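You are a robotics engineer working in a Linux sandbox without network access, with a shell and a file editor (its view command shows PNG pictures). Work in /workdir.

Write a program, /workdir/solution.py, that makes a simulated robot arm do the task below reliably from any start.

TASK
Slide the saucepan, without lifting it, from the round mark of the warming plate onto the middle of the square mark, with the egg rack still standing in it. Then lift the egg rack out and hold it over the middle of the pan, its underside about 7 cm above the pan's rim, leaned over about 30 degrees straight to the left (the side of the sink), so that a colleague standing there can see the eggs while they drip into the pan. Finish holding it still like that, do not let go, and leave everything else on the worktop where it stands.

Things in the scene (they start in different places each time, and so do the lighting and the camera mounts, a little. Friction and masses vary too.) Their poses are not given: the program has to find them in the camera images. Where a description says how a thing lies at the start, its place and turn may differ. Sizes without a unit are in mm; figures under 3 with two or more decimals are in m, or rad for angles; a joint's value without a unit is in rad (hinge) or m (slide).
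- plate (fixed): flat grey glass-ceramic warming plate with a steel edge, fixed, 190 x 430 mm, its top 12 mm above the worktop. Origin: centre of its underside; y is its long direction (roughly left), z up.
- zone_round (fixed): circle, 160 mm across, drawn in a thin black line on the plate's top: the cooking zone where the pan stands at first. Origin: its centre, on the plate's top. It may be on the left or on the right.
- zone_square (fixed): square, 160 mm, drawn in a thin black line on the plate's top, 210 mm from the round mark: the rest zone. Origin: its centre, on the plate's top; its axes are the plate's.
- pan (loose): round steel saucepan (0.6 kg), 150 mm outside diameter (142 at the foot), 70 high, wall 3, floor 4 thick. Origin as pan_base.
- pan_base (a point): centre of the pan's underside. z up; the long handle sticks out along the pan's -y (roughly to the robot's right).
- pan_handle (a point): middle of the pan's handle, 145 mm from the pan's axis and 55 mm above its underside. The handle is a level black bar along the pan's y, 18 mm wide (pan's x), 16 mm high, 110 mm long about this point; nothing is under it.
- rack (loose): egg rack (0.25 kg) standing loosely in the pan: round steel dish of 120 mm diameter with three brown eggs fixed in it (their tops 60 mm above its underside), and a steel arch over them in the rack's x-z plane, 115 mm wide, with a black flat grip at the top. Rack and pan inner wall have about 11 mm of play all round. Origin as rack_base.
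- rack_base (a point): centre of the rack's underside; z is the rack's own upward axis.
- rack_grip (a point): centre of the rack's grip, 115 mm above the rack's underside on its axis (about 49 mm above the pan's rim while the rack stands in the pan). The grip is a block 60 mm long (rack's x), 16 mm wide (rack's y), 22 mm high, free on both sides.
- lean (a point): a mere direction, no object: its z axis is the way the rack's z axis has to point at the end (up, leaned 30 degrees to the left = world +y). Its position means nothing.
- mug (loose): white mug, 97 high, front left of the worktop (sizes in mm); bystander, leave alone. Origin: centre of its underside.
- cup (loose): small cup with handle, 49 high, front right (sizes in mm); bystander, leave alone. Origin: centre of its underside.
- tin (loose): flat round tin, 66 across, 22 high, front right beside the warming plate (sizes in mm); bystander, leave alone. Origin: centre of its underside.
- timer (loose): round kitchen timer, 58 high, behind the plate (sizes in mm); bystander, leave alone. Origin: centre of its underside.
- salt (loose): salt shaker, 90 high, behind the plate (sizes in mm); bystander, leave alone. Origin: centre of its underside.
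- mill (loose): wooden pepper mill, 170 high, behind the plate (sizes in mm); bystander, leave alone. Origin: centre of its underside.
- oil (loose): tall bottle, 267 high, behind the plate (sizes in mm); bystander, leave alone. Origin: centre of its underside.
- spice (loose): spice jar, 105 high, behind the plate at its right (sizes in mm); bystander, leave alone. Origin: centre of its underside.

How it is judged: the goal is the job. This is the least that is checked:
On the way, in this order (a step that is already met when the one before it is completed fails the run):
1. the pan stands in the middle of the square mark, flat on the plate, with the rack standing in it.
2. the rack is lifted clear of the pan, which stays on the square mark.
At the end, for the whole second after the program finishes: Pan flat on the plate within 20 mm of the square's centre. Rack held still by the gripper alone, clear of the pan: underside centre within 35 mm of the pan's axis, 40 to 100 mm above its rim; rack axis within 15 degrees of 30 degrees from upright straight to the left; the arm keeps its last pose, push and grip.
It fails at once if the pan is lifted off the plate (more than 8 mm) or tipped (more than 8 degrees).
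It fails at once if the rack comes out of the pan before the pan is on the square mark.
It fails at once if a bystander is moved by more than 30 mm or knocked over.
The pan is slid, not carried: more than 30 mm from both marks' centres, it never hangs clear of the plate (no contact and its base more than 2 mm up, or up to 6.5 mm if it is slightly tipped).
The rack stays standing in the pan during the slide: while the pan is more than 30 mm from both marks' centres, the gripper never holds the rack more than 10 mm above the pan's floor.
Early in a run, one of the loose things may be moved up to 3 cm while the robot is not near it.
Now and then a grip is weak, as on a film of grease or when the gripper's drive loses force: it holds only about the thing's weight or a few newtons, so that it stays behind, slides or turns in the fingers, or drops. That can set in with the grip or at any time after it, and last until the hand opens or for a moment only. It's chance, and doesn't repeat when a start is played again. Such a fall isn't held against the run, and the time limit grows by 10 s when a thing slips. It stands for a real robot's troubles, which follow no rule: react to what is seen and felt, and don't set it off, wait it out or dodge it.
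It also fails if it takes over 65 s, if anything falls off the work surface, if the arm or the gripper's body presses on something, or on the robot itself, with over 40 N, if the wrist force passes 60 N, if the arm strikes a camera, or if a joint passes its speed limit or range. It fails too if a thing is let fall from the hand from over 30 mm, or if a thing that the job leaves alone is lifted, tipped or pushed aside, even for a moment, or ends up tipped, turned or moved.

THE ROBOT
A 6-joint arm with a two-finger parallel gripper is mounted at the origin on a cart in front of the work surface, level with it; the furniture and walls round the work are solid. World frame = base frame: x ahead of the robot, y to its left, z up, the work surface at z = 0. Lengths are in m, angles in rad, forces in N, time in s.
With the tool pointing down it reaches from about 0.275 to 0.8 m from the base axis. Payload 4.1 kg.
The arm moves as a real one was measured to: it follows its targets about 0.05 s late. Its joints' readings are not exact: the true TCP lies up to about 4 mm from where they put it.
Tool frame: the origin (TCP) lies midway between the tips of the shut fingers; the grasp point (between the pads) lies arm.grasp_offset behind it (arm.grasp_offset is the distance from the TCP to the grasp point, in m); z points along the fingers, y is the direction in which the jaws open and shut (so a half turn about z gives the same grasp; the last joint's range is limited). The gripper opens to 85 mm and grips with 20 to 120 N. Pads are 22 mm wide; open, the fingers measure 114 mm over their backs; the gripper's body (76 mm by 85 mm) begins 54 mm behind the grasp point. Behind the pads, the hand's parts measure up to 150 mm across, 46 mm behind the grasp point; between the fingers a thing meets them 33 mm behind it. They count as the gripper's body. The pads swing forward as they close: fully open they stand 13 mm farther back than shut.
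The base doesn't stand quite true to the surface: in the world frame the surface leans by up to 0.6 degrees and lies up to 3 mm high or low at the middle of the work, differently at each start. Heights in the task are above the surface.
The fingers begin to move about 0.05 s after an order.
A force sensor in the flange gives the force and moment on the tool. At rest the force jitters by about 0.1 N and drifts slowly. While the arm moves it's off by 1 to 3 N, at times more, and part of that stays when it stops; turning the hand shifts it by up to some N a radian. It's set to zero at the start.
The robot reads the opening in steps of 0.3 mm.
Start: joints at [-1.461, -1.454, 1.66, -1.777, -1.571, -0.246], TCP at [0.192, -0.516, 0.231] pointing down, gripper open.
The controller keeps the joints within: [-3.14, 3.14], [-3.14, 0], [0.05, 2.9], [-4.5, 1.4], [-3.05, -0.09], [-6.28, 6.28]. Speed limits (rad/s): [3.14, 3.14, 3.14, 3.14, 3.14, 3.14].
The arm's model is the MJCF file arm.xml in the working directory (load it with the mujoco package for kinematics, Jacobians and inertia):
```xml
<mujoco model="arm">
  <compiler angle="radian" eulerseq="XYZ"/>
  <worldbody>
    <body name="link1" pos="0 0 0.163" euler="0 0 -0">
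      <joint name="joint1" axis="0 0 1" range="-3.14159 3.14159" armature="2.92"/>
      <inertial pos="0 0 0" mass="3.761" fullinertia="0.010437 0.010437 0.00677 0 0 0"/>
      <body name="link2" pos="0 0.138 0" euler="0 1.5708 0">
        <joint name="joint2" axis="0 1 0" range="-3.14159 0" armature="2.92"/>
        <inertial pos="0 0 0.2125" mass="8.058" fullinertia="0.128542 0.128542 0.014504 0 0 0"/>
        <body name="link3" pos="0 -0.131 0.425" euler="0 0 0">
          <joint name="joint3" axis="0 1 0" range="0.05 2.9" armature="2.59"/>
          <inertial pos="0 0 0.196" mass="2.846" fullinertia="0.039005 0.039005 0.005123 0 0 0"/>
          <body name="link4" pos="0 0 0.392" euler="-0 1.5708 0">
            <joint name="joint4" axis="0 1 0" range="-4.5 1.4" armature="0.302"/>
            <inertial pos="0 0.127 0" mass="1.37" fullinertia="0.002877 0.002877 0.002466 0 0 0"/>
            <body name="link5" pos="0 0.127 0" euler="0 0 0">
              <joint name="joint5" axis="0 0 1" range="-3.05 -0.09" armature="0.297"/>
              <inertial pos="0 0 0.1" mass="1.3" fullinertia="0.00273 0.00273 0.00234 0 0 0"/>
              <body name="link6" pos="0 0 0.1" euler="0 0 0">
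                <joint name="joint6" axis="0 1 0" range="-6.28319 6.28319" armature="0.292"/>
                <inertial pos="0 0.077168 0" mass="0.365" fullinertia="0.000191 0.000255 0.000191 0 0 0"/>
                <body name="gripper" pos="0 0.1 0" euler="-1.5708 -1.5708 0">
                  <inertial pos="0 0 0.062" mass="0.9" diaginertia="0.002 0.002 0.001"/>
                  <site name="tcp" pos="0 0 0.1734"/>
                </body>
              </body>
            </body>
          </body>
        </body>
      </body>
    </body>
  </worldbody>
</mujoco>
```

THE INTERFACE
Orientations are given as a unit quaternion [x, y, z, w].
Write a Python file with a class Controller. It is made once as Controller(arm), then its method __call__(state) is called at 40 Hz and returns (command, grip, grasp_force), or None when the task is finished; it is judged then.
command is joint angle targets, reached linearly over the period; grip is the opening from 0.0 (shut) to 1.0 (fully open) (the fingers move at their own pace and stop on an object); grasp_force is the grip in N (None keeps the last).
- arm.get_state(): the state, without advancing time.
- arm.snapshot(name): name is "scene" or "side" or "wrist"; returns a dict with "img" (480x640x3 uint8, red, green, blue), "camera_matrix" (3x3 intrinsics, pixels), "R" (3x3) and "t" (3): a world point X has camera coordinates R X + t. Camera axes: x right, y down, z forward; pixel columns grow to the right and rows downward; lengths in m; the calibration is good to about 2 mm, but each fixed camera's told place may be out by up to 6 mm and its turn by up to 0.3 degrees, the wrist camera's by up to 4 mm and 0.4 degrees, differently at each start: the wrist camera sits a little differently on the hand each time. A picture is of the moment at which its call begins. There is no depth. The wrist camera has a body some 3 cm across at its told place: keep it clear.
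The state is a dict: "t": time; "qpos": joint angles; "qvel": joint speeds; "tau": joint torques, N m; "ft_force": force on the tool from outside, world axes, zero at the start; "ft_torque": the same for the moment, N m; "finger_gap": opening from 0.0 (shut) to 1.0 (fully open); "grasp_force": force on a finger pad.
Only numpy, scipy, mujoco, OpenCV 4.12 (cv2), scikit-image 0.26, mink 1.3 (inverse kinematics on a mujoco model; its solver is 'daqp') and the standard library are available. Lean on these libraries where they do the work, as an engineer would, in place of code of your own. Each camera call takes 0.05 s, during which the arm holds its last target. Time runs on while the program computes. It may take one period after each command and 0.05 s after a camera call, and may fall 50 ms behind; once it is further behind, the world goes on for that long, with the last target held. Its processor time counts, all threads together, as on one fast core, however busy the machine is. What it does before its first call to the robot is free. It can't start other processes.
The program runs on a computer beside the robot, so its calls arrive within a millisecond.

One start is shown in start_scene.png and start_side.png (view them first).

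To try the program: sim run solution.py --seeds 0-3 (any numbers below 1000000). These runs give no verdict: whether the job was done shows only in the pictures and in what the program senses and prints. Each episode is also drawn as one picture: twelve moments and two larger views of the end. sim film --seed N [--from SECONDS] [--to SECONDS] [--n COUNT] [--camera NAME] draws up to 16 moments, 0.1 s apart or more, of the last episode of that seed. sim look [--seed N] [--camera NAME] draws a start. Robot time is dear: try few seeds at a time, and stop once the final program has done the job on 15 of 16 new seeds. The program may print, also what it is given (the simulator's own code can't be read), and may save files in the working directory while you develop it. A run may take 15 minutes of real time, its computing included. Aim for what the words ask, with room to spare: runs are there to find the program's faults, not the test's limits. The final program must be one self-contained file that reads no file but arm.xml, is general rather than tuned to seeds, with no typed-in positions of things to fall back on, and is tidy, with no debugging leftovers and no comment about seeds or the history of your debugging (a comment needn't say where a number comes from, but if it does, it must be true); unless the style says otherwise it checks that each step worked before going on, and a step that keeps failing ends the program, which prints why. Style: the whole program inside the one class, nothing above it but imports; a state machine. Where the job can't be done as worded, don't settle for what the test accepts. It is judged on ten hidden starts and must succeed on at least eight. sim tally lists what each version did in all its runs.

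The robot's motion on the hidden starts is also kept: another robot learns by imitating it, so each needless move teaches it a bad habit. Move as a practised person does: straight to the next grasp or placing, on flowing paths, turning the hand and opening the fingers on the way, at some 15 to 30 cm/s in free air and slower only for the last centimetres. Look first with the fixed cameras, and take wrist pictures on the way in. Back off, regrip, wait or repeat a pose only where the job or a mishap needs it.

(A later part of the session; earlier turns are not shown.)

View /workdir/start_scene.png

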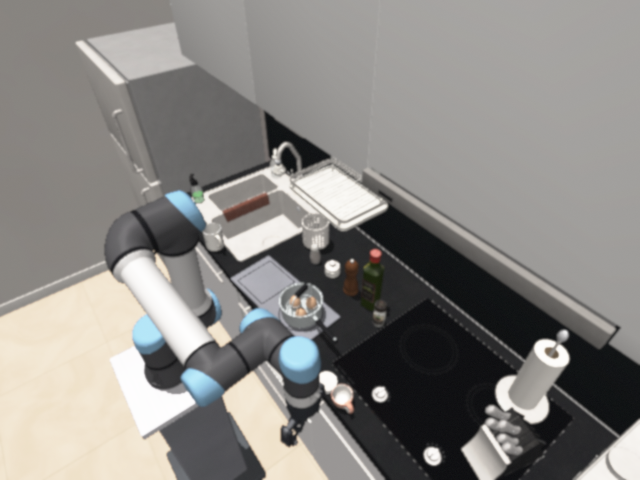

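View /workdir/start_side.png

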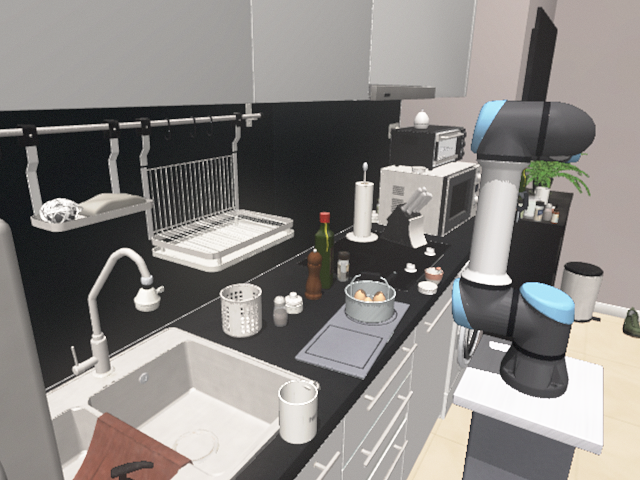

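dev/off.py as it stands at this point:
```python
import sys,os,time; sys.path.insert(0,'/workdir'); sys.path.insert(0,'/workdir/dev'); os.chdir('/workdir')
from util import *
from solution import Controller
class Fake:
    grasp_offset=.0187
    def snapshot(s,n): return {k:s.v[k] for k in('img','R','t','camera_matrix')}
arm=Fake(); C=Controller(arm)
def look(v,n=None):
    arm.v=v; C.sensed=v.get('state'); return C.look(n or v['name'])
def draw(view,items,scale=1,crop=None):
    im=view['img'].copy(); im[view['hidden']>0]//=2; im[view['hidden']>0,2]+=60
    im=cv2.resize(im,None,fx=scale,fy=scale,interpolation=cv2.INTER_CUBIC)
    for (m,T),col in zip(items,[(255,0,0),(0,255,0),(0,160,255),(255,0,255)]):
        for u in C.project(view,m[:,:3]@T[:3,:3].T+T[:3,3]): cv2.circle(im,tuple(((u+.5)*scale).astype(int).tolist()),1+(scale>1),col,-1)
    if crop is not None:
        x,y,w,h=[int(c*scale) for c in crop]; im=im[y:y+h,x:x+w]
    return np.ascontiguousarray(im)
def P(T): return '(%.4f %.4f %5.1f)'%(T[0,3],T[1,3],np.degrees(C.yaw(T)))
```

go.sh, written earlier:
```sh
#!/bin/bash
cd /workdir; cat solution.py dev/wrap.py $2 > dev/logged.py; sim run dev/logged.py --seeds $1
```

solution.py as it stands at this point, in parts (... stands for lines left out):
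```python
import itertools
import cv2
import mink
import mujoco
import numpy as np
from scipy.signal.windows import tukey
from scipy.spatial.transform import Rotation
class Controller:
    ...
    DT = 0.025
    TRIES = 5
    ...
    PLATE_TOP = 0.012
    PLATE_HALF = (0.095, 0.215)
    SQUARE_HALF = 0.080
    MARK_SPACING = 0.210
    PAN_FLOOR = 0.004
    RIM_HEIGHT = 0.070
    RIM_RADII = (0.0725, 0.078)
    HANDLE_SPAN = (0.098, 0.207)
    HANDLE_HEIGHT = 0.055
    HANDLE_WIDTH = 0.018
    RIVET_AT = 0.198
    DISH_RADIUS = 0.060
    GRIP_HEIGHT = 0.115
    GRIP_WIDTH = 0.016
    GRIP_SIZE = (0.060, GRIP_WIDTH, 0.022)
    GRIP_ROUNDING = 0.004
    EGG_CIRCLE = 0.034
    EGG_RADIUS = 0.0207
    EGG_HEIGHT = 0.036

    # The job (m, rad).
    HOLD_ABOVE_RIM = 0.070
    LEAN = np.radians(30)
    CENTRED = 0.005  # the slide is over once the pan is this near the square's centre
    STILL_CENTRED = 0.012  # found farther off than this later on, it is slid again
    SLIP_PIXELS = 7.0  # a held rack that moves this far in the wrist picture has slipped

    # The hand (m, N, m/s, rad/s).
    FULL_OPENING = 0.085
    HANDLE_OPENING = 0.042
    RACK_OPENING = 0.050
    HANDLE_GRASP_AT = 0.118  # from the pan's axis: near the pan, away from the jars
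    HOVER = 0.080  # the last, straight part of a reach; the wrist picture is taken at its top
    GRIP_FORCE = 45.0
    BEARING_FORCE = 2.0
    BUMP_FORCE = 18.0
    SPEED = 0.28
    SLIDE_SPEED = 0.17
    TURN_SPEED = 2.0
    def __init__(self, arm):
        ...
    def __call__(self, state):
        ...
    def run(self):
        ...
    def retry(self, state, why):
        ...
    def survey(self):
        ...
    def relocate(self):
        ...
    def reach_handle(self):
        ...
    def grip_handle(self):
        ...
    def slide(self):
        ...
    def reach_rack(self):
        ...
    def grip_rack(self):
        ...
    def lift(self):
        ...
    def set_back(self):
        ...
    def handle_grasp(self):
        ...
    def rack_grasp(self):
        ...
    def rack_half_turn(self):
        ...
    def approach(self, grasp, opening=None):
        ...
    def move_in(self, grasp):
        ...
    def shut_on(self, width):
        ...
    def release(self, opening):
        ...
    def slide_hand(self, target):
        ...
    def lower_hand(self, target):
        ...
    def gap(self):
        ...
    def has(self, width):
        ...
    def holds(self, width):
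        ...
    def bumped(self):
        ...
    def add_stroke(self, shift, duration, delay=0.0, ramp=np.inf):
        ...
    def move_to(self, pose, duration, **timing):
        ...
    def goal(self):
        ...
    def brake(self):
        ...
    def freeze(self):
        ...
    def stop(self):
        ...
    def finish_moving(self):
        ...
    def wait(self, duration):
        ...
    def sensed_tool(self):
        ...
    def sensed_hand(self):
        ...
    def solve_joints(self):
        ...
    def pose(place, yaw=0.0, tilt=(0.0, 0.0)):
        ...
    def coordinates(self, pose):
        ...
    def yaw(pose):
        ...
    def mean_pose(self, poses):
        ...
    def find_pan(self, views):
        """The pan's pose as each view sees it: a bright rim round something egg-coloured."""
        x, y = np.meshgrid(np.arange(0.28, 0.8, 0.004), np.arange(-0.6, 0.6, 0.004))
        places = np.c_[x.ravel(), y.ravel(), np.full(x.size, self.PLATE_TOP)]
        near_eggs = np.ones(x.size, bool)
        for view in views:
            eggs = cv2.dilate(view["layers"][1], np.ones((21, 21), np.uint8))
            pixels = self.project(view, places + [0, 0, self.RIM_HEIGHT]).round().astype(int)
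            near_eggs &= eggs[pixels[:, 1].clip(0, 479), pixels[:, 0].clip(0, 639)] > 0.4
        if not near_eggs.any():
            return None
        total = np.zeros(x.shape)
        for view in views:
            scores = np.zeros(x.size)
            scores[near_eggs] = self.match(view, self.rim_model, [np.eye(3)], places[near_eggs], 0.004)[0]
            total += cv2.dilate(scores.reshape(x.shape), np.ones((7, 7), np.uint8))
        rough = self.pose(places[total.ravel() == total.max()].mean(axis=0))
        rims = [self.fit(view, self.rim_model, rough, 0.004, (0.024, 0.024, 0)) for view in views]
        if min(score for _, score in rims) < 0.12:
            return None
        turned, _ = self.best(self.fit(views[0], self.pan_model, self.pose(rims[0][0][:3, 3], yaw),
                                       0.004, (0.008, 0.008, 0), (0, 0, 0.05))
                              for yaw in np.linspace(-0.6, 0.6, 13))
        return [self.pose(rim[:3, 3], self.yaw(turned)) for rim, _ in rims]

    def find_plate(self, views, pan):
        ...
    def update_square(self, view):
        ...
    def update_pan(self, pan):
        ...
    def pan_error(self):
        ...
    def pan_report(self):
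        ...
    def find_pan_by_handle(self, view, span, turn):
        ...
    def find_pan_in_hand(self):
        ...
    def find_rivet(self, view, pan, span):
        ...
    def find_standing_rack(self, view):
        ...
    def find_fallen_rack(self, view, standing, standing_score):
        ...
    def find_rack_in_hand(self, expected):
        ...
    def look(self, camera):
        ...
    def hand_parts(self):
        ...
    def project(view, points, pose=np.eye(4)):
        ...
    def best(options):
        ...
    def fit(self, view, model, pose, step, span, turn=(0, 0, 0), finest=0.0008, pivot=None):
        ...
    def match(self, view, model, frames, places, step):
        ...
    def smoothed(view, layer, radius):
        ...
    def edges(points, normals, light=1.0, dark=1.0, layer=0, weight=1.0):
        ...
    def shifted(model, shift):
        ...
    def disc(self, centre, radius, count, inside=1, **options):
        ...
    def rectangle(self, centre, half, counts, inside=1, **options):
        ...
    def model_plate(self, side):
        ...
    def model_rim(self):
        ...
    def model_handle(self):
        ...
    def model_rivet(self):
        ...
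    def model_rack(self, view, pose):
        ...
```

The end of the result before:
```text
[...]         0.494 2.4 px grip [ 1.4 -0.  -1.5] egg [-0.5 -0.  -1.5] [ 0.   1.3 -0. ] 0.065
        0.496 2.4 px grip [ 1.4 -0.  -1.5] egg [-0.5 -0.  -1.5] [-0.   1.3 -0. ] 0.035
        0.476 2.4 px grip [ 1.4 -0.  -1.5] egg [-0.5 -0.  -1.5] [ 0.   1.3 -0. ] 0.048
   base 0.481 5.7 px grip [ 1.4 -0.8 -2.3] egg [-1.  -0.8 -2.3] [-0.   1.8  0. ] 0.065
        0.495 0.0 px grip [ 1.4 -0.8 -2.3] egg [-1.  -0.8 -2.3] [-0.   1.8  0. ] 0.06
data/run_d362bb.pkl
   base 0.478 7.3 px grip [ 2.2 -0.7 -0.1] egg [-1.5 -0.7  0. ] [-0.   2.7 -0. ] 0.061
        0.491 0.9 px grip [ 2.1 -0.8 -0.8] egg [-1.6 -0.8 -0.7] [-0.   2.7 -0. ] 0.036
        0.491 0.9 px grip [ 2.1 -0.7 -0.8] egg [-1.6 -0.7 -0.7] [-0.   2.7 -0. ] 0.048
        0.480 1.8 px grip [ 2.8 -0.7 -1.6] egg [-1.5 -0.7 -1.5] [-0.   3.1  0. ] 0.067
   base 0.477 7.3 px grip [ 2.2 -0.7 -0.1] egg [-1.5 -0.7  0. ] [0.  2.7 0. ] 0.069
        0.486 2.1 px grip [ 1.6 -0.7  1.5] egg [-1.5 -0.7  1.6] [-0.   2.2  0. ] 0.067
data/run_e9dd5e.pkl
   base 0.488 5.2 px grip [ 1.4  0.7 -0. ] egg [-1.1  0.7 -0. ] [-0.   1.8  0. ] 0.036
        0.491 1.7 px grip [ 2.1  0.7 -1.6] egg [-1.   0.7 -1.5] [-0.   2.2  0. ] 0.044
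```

```bash
cd /workdir; sed -i 's/SLIP_PIXELS = 7.0/SLIP_PIXELS = 6.0/' solution.py; cat > dev/t8.py <<'E'
from off import *
from scipy.optimize import least_squares
from scipy.spatial.transform import Rotation as Rot
ref=pickle.load(open('data/start_97d729.pkl','rb'))['scene']
tiles=[];res=[]
for sd in range(4,124):
    img=cv2.imread(f'data/scene_{sd}.png')[...,::-1].copy()
    v=look(dict(ref,img=img),'scene'); pans=C.find_pan([v,v])
    if pans is None: print(sd,'NO PAN'); continue
    ok=C.find_plate([v,v],pans[0]); C.pan=pans[0]; rack,rs=C.find_standing_rack(v)
    rim=C.fit(v,C.rim_model,pans[0],.001,(.001,.001,0))[1]; pl=C.fit(v,C.plate_model,C.square,.001,(.001,.001,0))[1]
    rel=np.linalg.inv(C.square)@C.pan
    res.append((sd,ok,rim,pl,rs,rel[0,3],abs(rel[1,3])-.21,np.degrees(C.yaw(rel)),np.degrees(C.yaw(rack)),np.degrees(C.yaw(C.square))))
    right=C.pan if rel[1,3]<0 else C.pose(C.square[:3,3],min(C.yaw(C.pan),C.yaw(C.square)))
    foot=np.array([[x,-C.HANDLE_GRASP_AT+y,-.012] for x in np.linspace(-.055,.055,12) for y in(-.016,.016)])
    u=C.project(v,(right@[0,-.06,0,1])[None,:3])[0]
    im=draw(v,[(C.model_handle(),C.pan),(foot,right)],2,(u[0]-35,u[1]-70,120,110)); cv2.putText(im,str(sd),(2,215),0,.6,(255,255,0),2); tiles.append(im)
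r=np.array(res,float); print('min',r.min(0)); print('max',r.max(0))
for k in range(2):
    T=tiles[k*64:k*64+64]; T+=[T[0]*0]*(-len(T)%8)
    save(f'pics/m{k}.png',np.vstack([np.hstack(T[i:i+8]) for i in range(0,len(T),8)]))
E
OMP_NUM_THREADS=1 python dev/t8.py
```

View /workdir/pics/m0.png

View /workdir/pics/m1.png

```text
min [  4.       1.       0.1558   0.2684   0.4386  -0.0105  -0.0125 -11.2415 -27.8829  -8.3776]
max [123.       1.       0.3574   0.4356   0.6036   0.0118   0.0175  10.9597  30.0548   7.2399]
```

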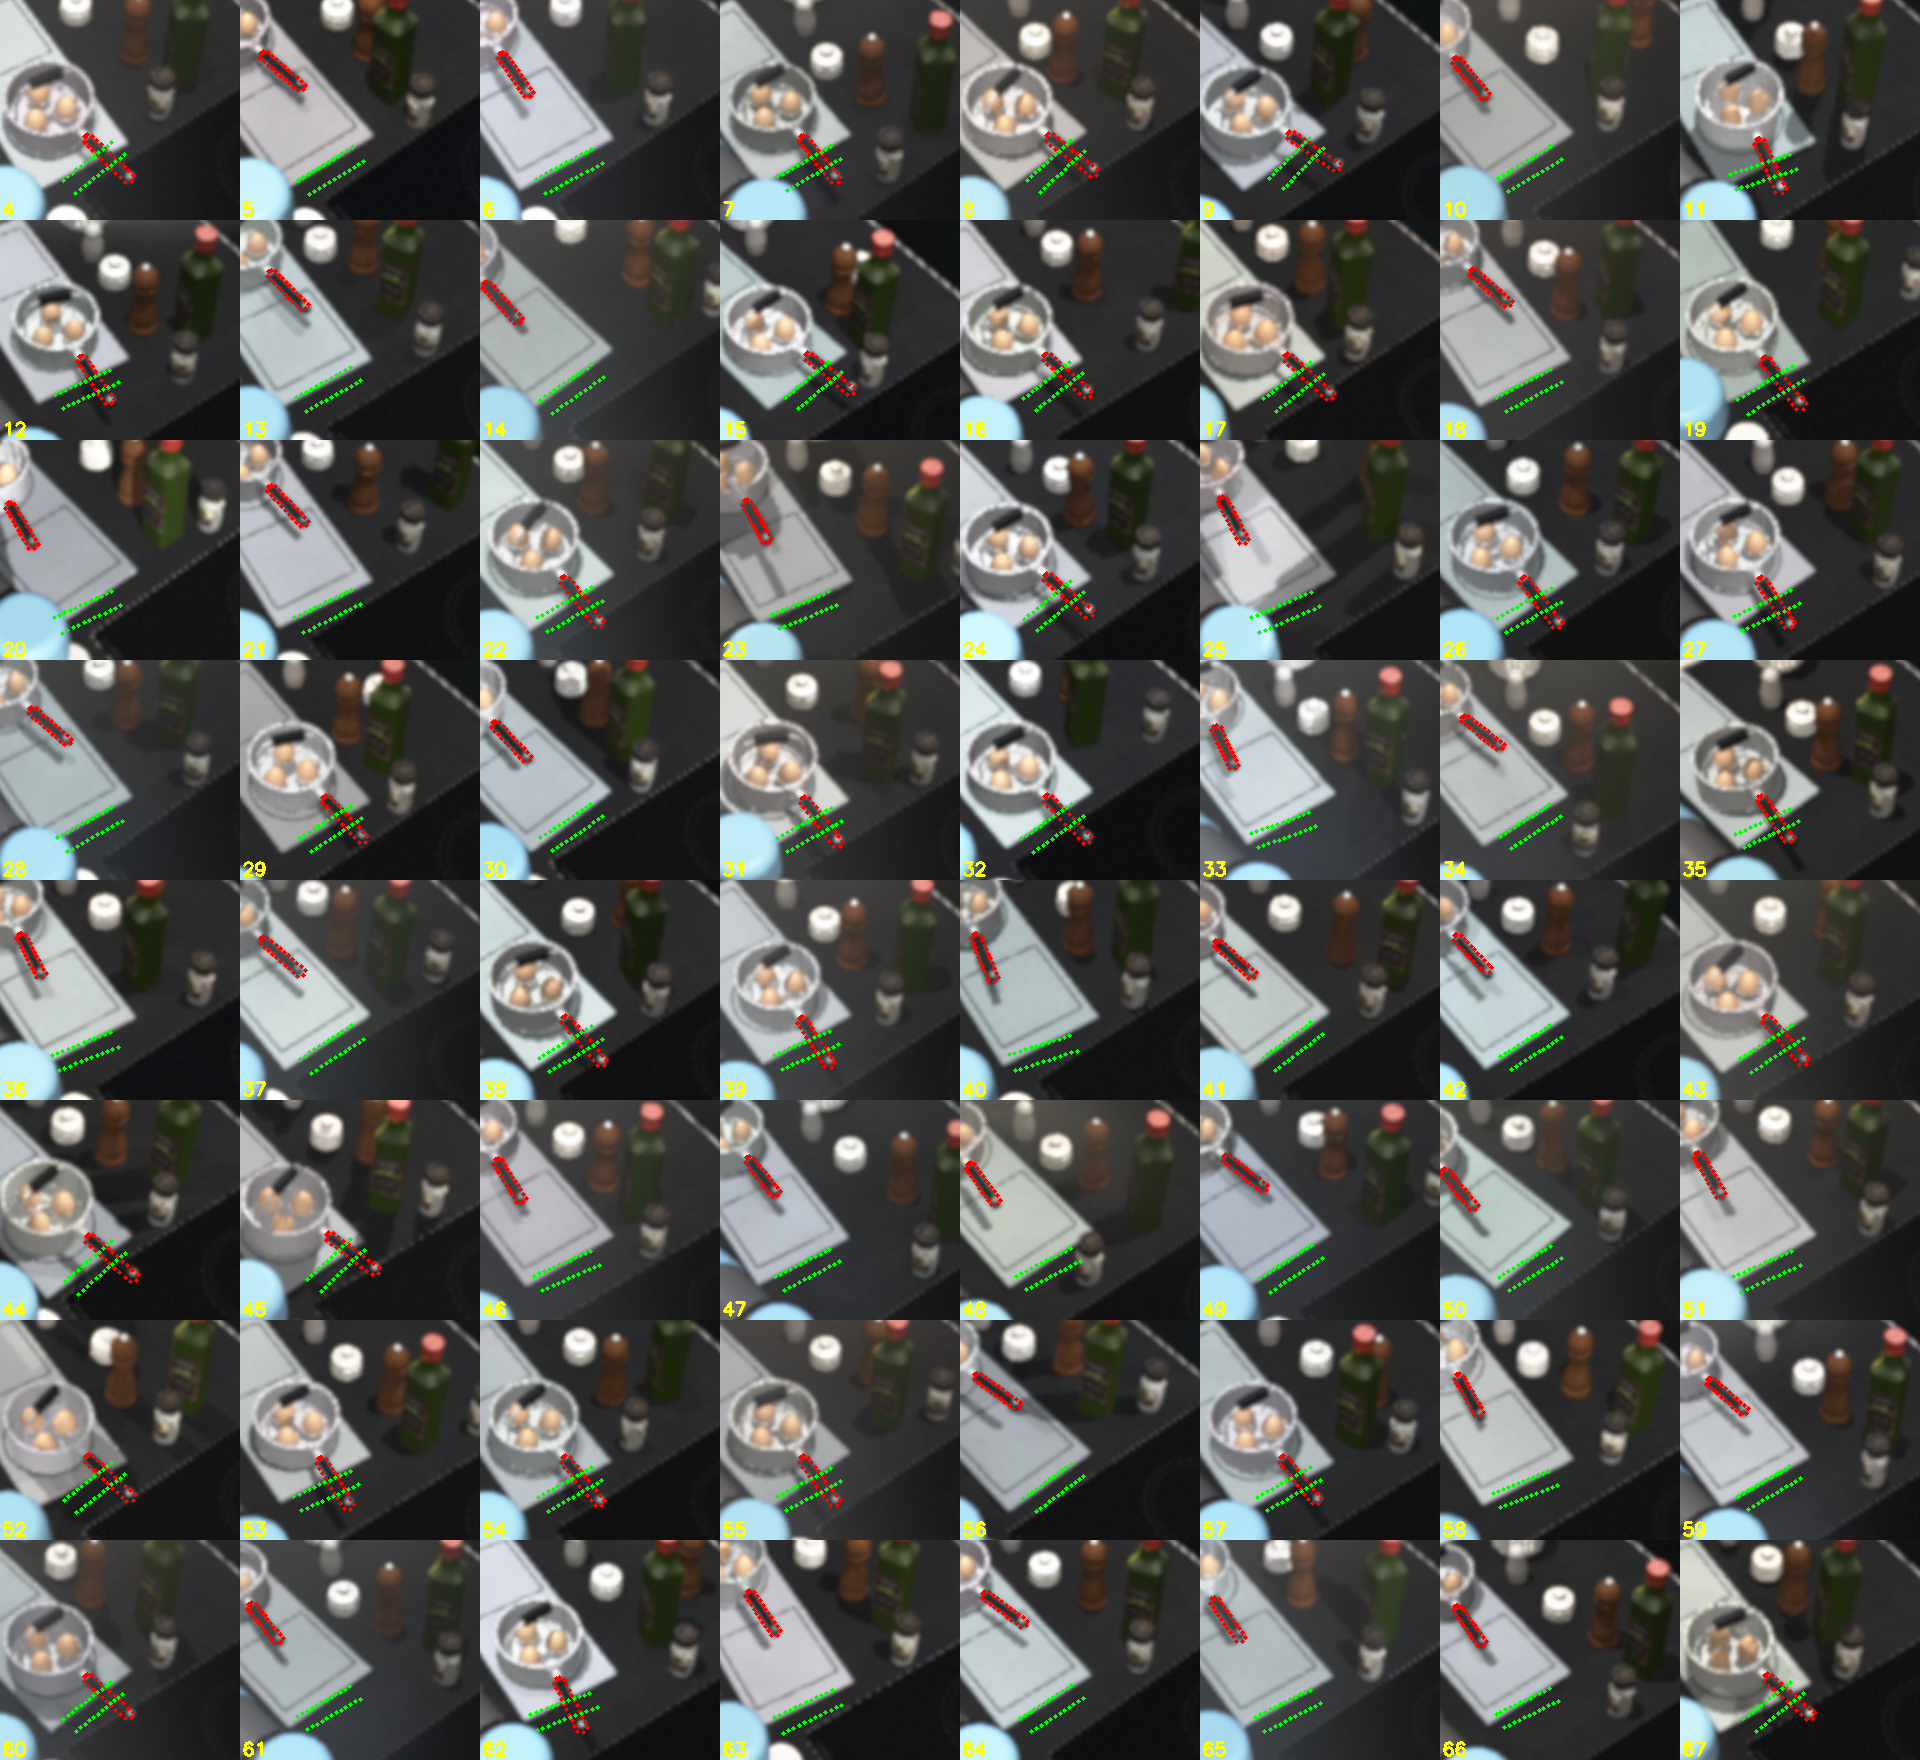

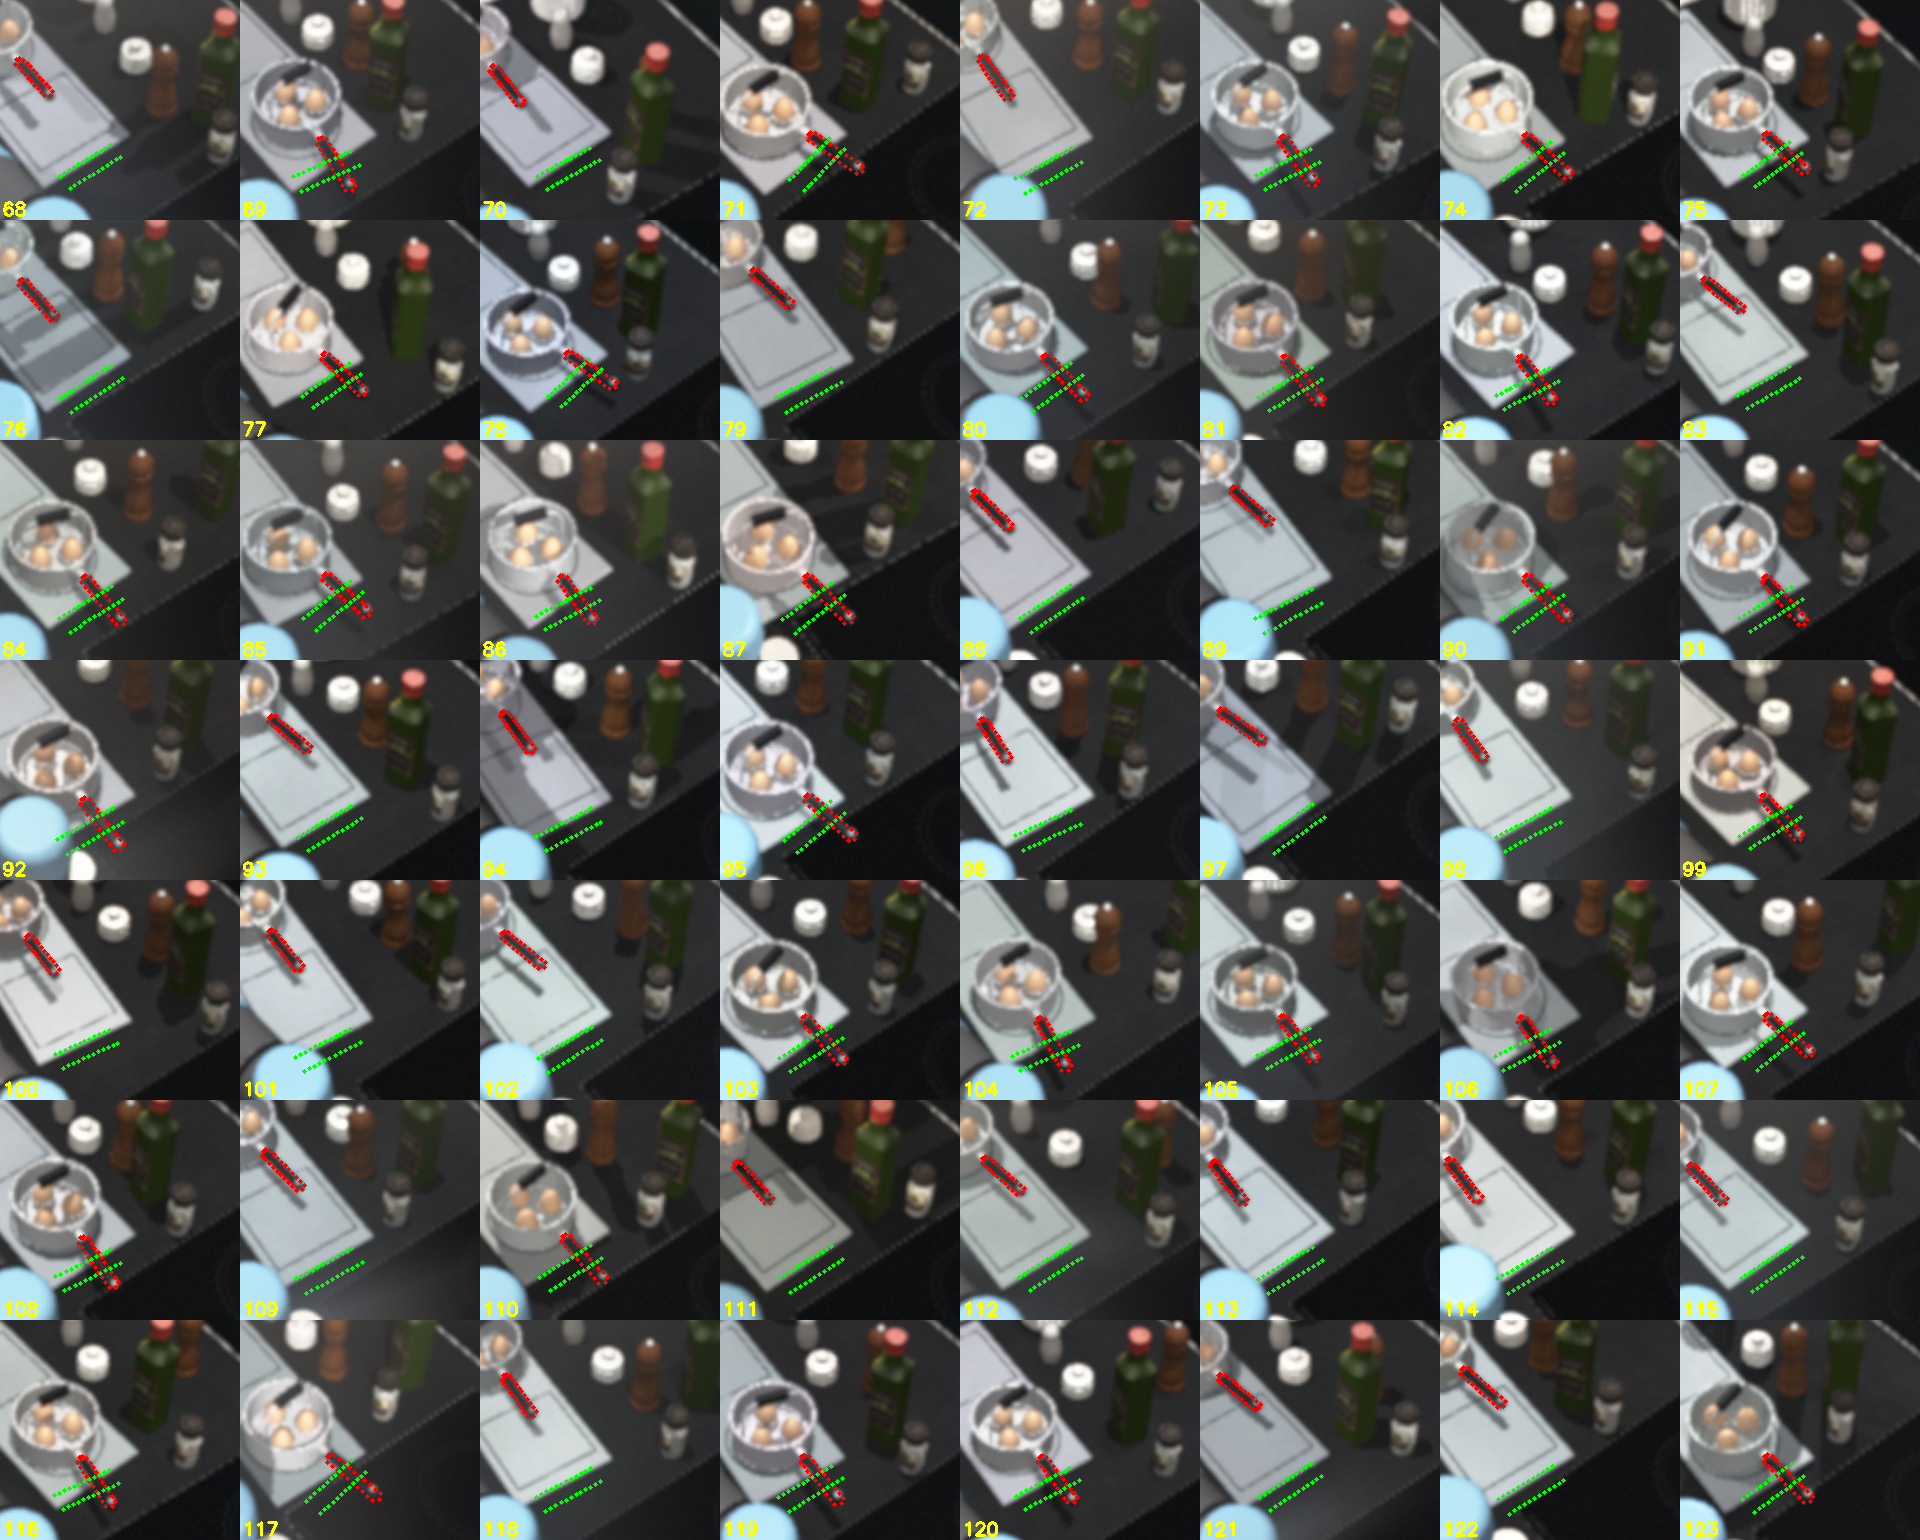

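```bash
cd /workdir; sed -i 's/for _, score in rims) < 0.12/for _, score in rims) < 0.08/' solution.py
cat > dev/fault_base.py <<'E'

Logged=Controller
class Controller(Logged):
    """test harness: loosens the fingers behind the program's back"""
    loose=False; mark=None
    def find_standing_rack(self,view):
        r=super().find_standing_rack(view); return r
    def update_pan(self,pan):
        if self.NAME=='survey' and SHIFT is not None: pan=self.pose(pan[:3,3]+[SHIFT[0],SHIFT[1],0],self.yaw(pan)+SHIFT[2])
        super().update_pan(pan)
    def __call__(self,s):
        if self.loose and self.hide: s=dict(s,grasp_force=45.)
        return super().__call__(s)
    def tamper(self,s,r):
        self.loose=False
        for f in FAULTS:
            if self.NAME==f['state'] and self.visits[f['state']]==f['visit'] and 't0' not in f and f['when'](self):
                f['t0']=s['t']; f['h0']=self.hand.copy(); print('   [inject %.2f]'%s['t'],f['name'])
            if 't0' in f and not f.get('over'):
                if r[1]>0 or f['until'](self,s['t']-f['t0'],np.linalg.norm(self.hand[:3]-f['h0'][:3])):
                    f['over']=s['t']
                else:
                    self.loose=True; self.hide=f['hide']; r=(r[0],f['gap']/85,r[2])
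            elif f.get('over') and s['t']<f['over']+.2 and r[1]==0: self.loose=True
        return r
E
cat dev/fault_base.py > dev/f1.py; cat >> dev/f1.py <<'E'
SHIFT=(-.024,.018,.1)
FAULTS=[dict(name='handle slides off, unfelt',state='slide',visit=1,when=lambda c:0<len(c.plan)<50,until=lambda c,t,d:d>.105,gap=20,hide=True),
        dict(name='rack drops at full lean',state='lift',visit=1,when=lambda c:c.hand[4]<-.5,until=lambda c,t,d:t>.5,gap=19,hide=True)]
E
cat dev/fault_base.py > dev/f2.py; cat >> dev/f2.py <<'E'
SHIFT=(-.018,-.024,-.1)
FAULTS=[dict(name='handle slides, pushing, unfelt',state='slide',visit=1,when=lambda c:0<len(c.plan)<55,until=lambda c,t,d:False,gap=19,hide=True),
        dict(name='rack stays behind',state='lift',visit=1,when=lambda c:True,until=lambda c,t,d:d>.035,gap=18,hide=True),
        dict(name='rack slides a little',state='lift',visit=2,when=lambda c:c.hand[4]<-.1,until=lambda c,t,d:t>.02,gap=16.5,hide=True)]
E
dev/go.sh 48 dev/f1.py; dev/go.sh 78 dev/f2.py
```

```text
seed 48: ran (20.49 s, 0.37 s of it while the program computed)
  peaks (forces smoothed over 0.04 s; joint_speed as a share of its limit): {'wrist_N': 5.27, 'joint_speed': 0.7}
  printed:
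       [inject 4.62] handle slides off, unfelt
    5.7 s: the handle is not seen in the fingers
       [inject 13.57] rack drops at full lean
    13.9 s: the rack slipped
    9413b1 {'survey': 1, 'reach_handle': 2, 'grip_handle': 2, 'slide': 2, 'relocate': 1, 'reach_rack': 2, 'grip_rack': 2, 'lift': 2, 'set_back': 1} end state lift
seed 48 drawn, picture: /workdir/pics/film_15_48.png
1 run
seed 78: ran (20.97 s, 0.37 s of it while the program computed)
  peaks (forces smoothed over 0.04 s; joint_speed as a share of its limit): {'wrist_N': 5.62, 'joint_speed': 0.7}
  printed:
       [inject 4.00] handle slides, pushing, unfelt
    6.1 s: the handle slipped; the pan is 43 mm from the square's centre
    6.8 s: no firm grip on the handle
    8.3 s: the pan is 14 mm from the square's centre
       [inject 14.20] rack stays behind
    14.9 s: the rack slipped
       [inject 18.67] rack slides a little
    f5fde6 {'survey': 1, 'reach_handle': 2, 'grip_handle': 3, 'slide': 2, 'relocate': 1, 'reach_rack': 3, 'grip_rack': 2, 'lift': 2, 'set_back': 1} end state lift
seed 78 drawn, picture: /workdir/pics/film_16_78.png
1 run
```

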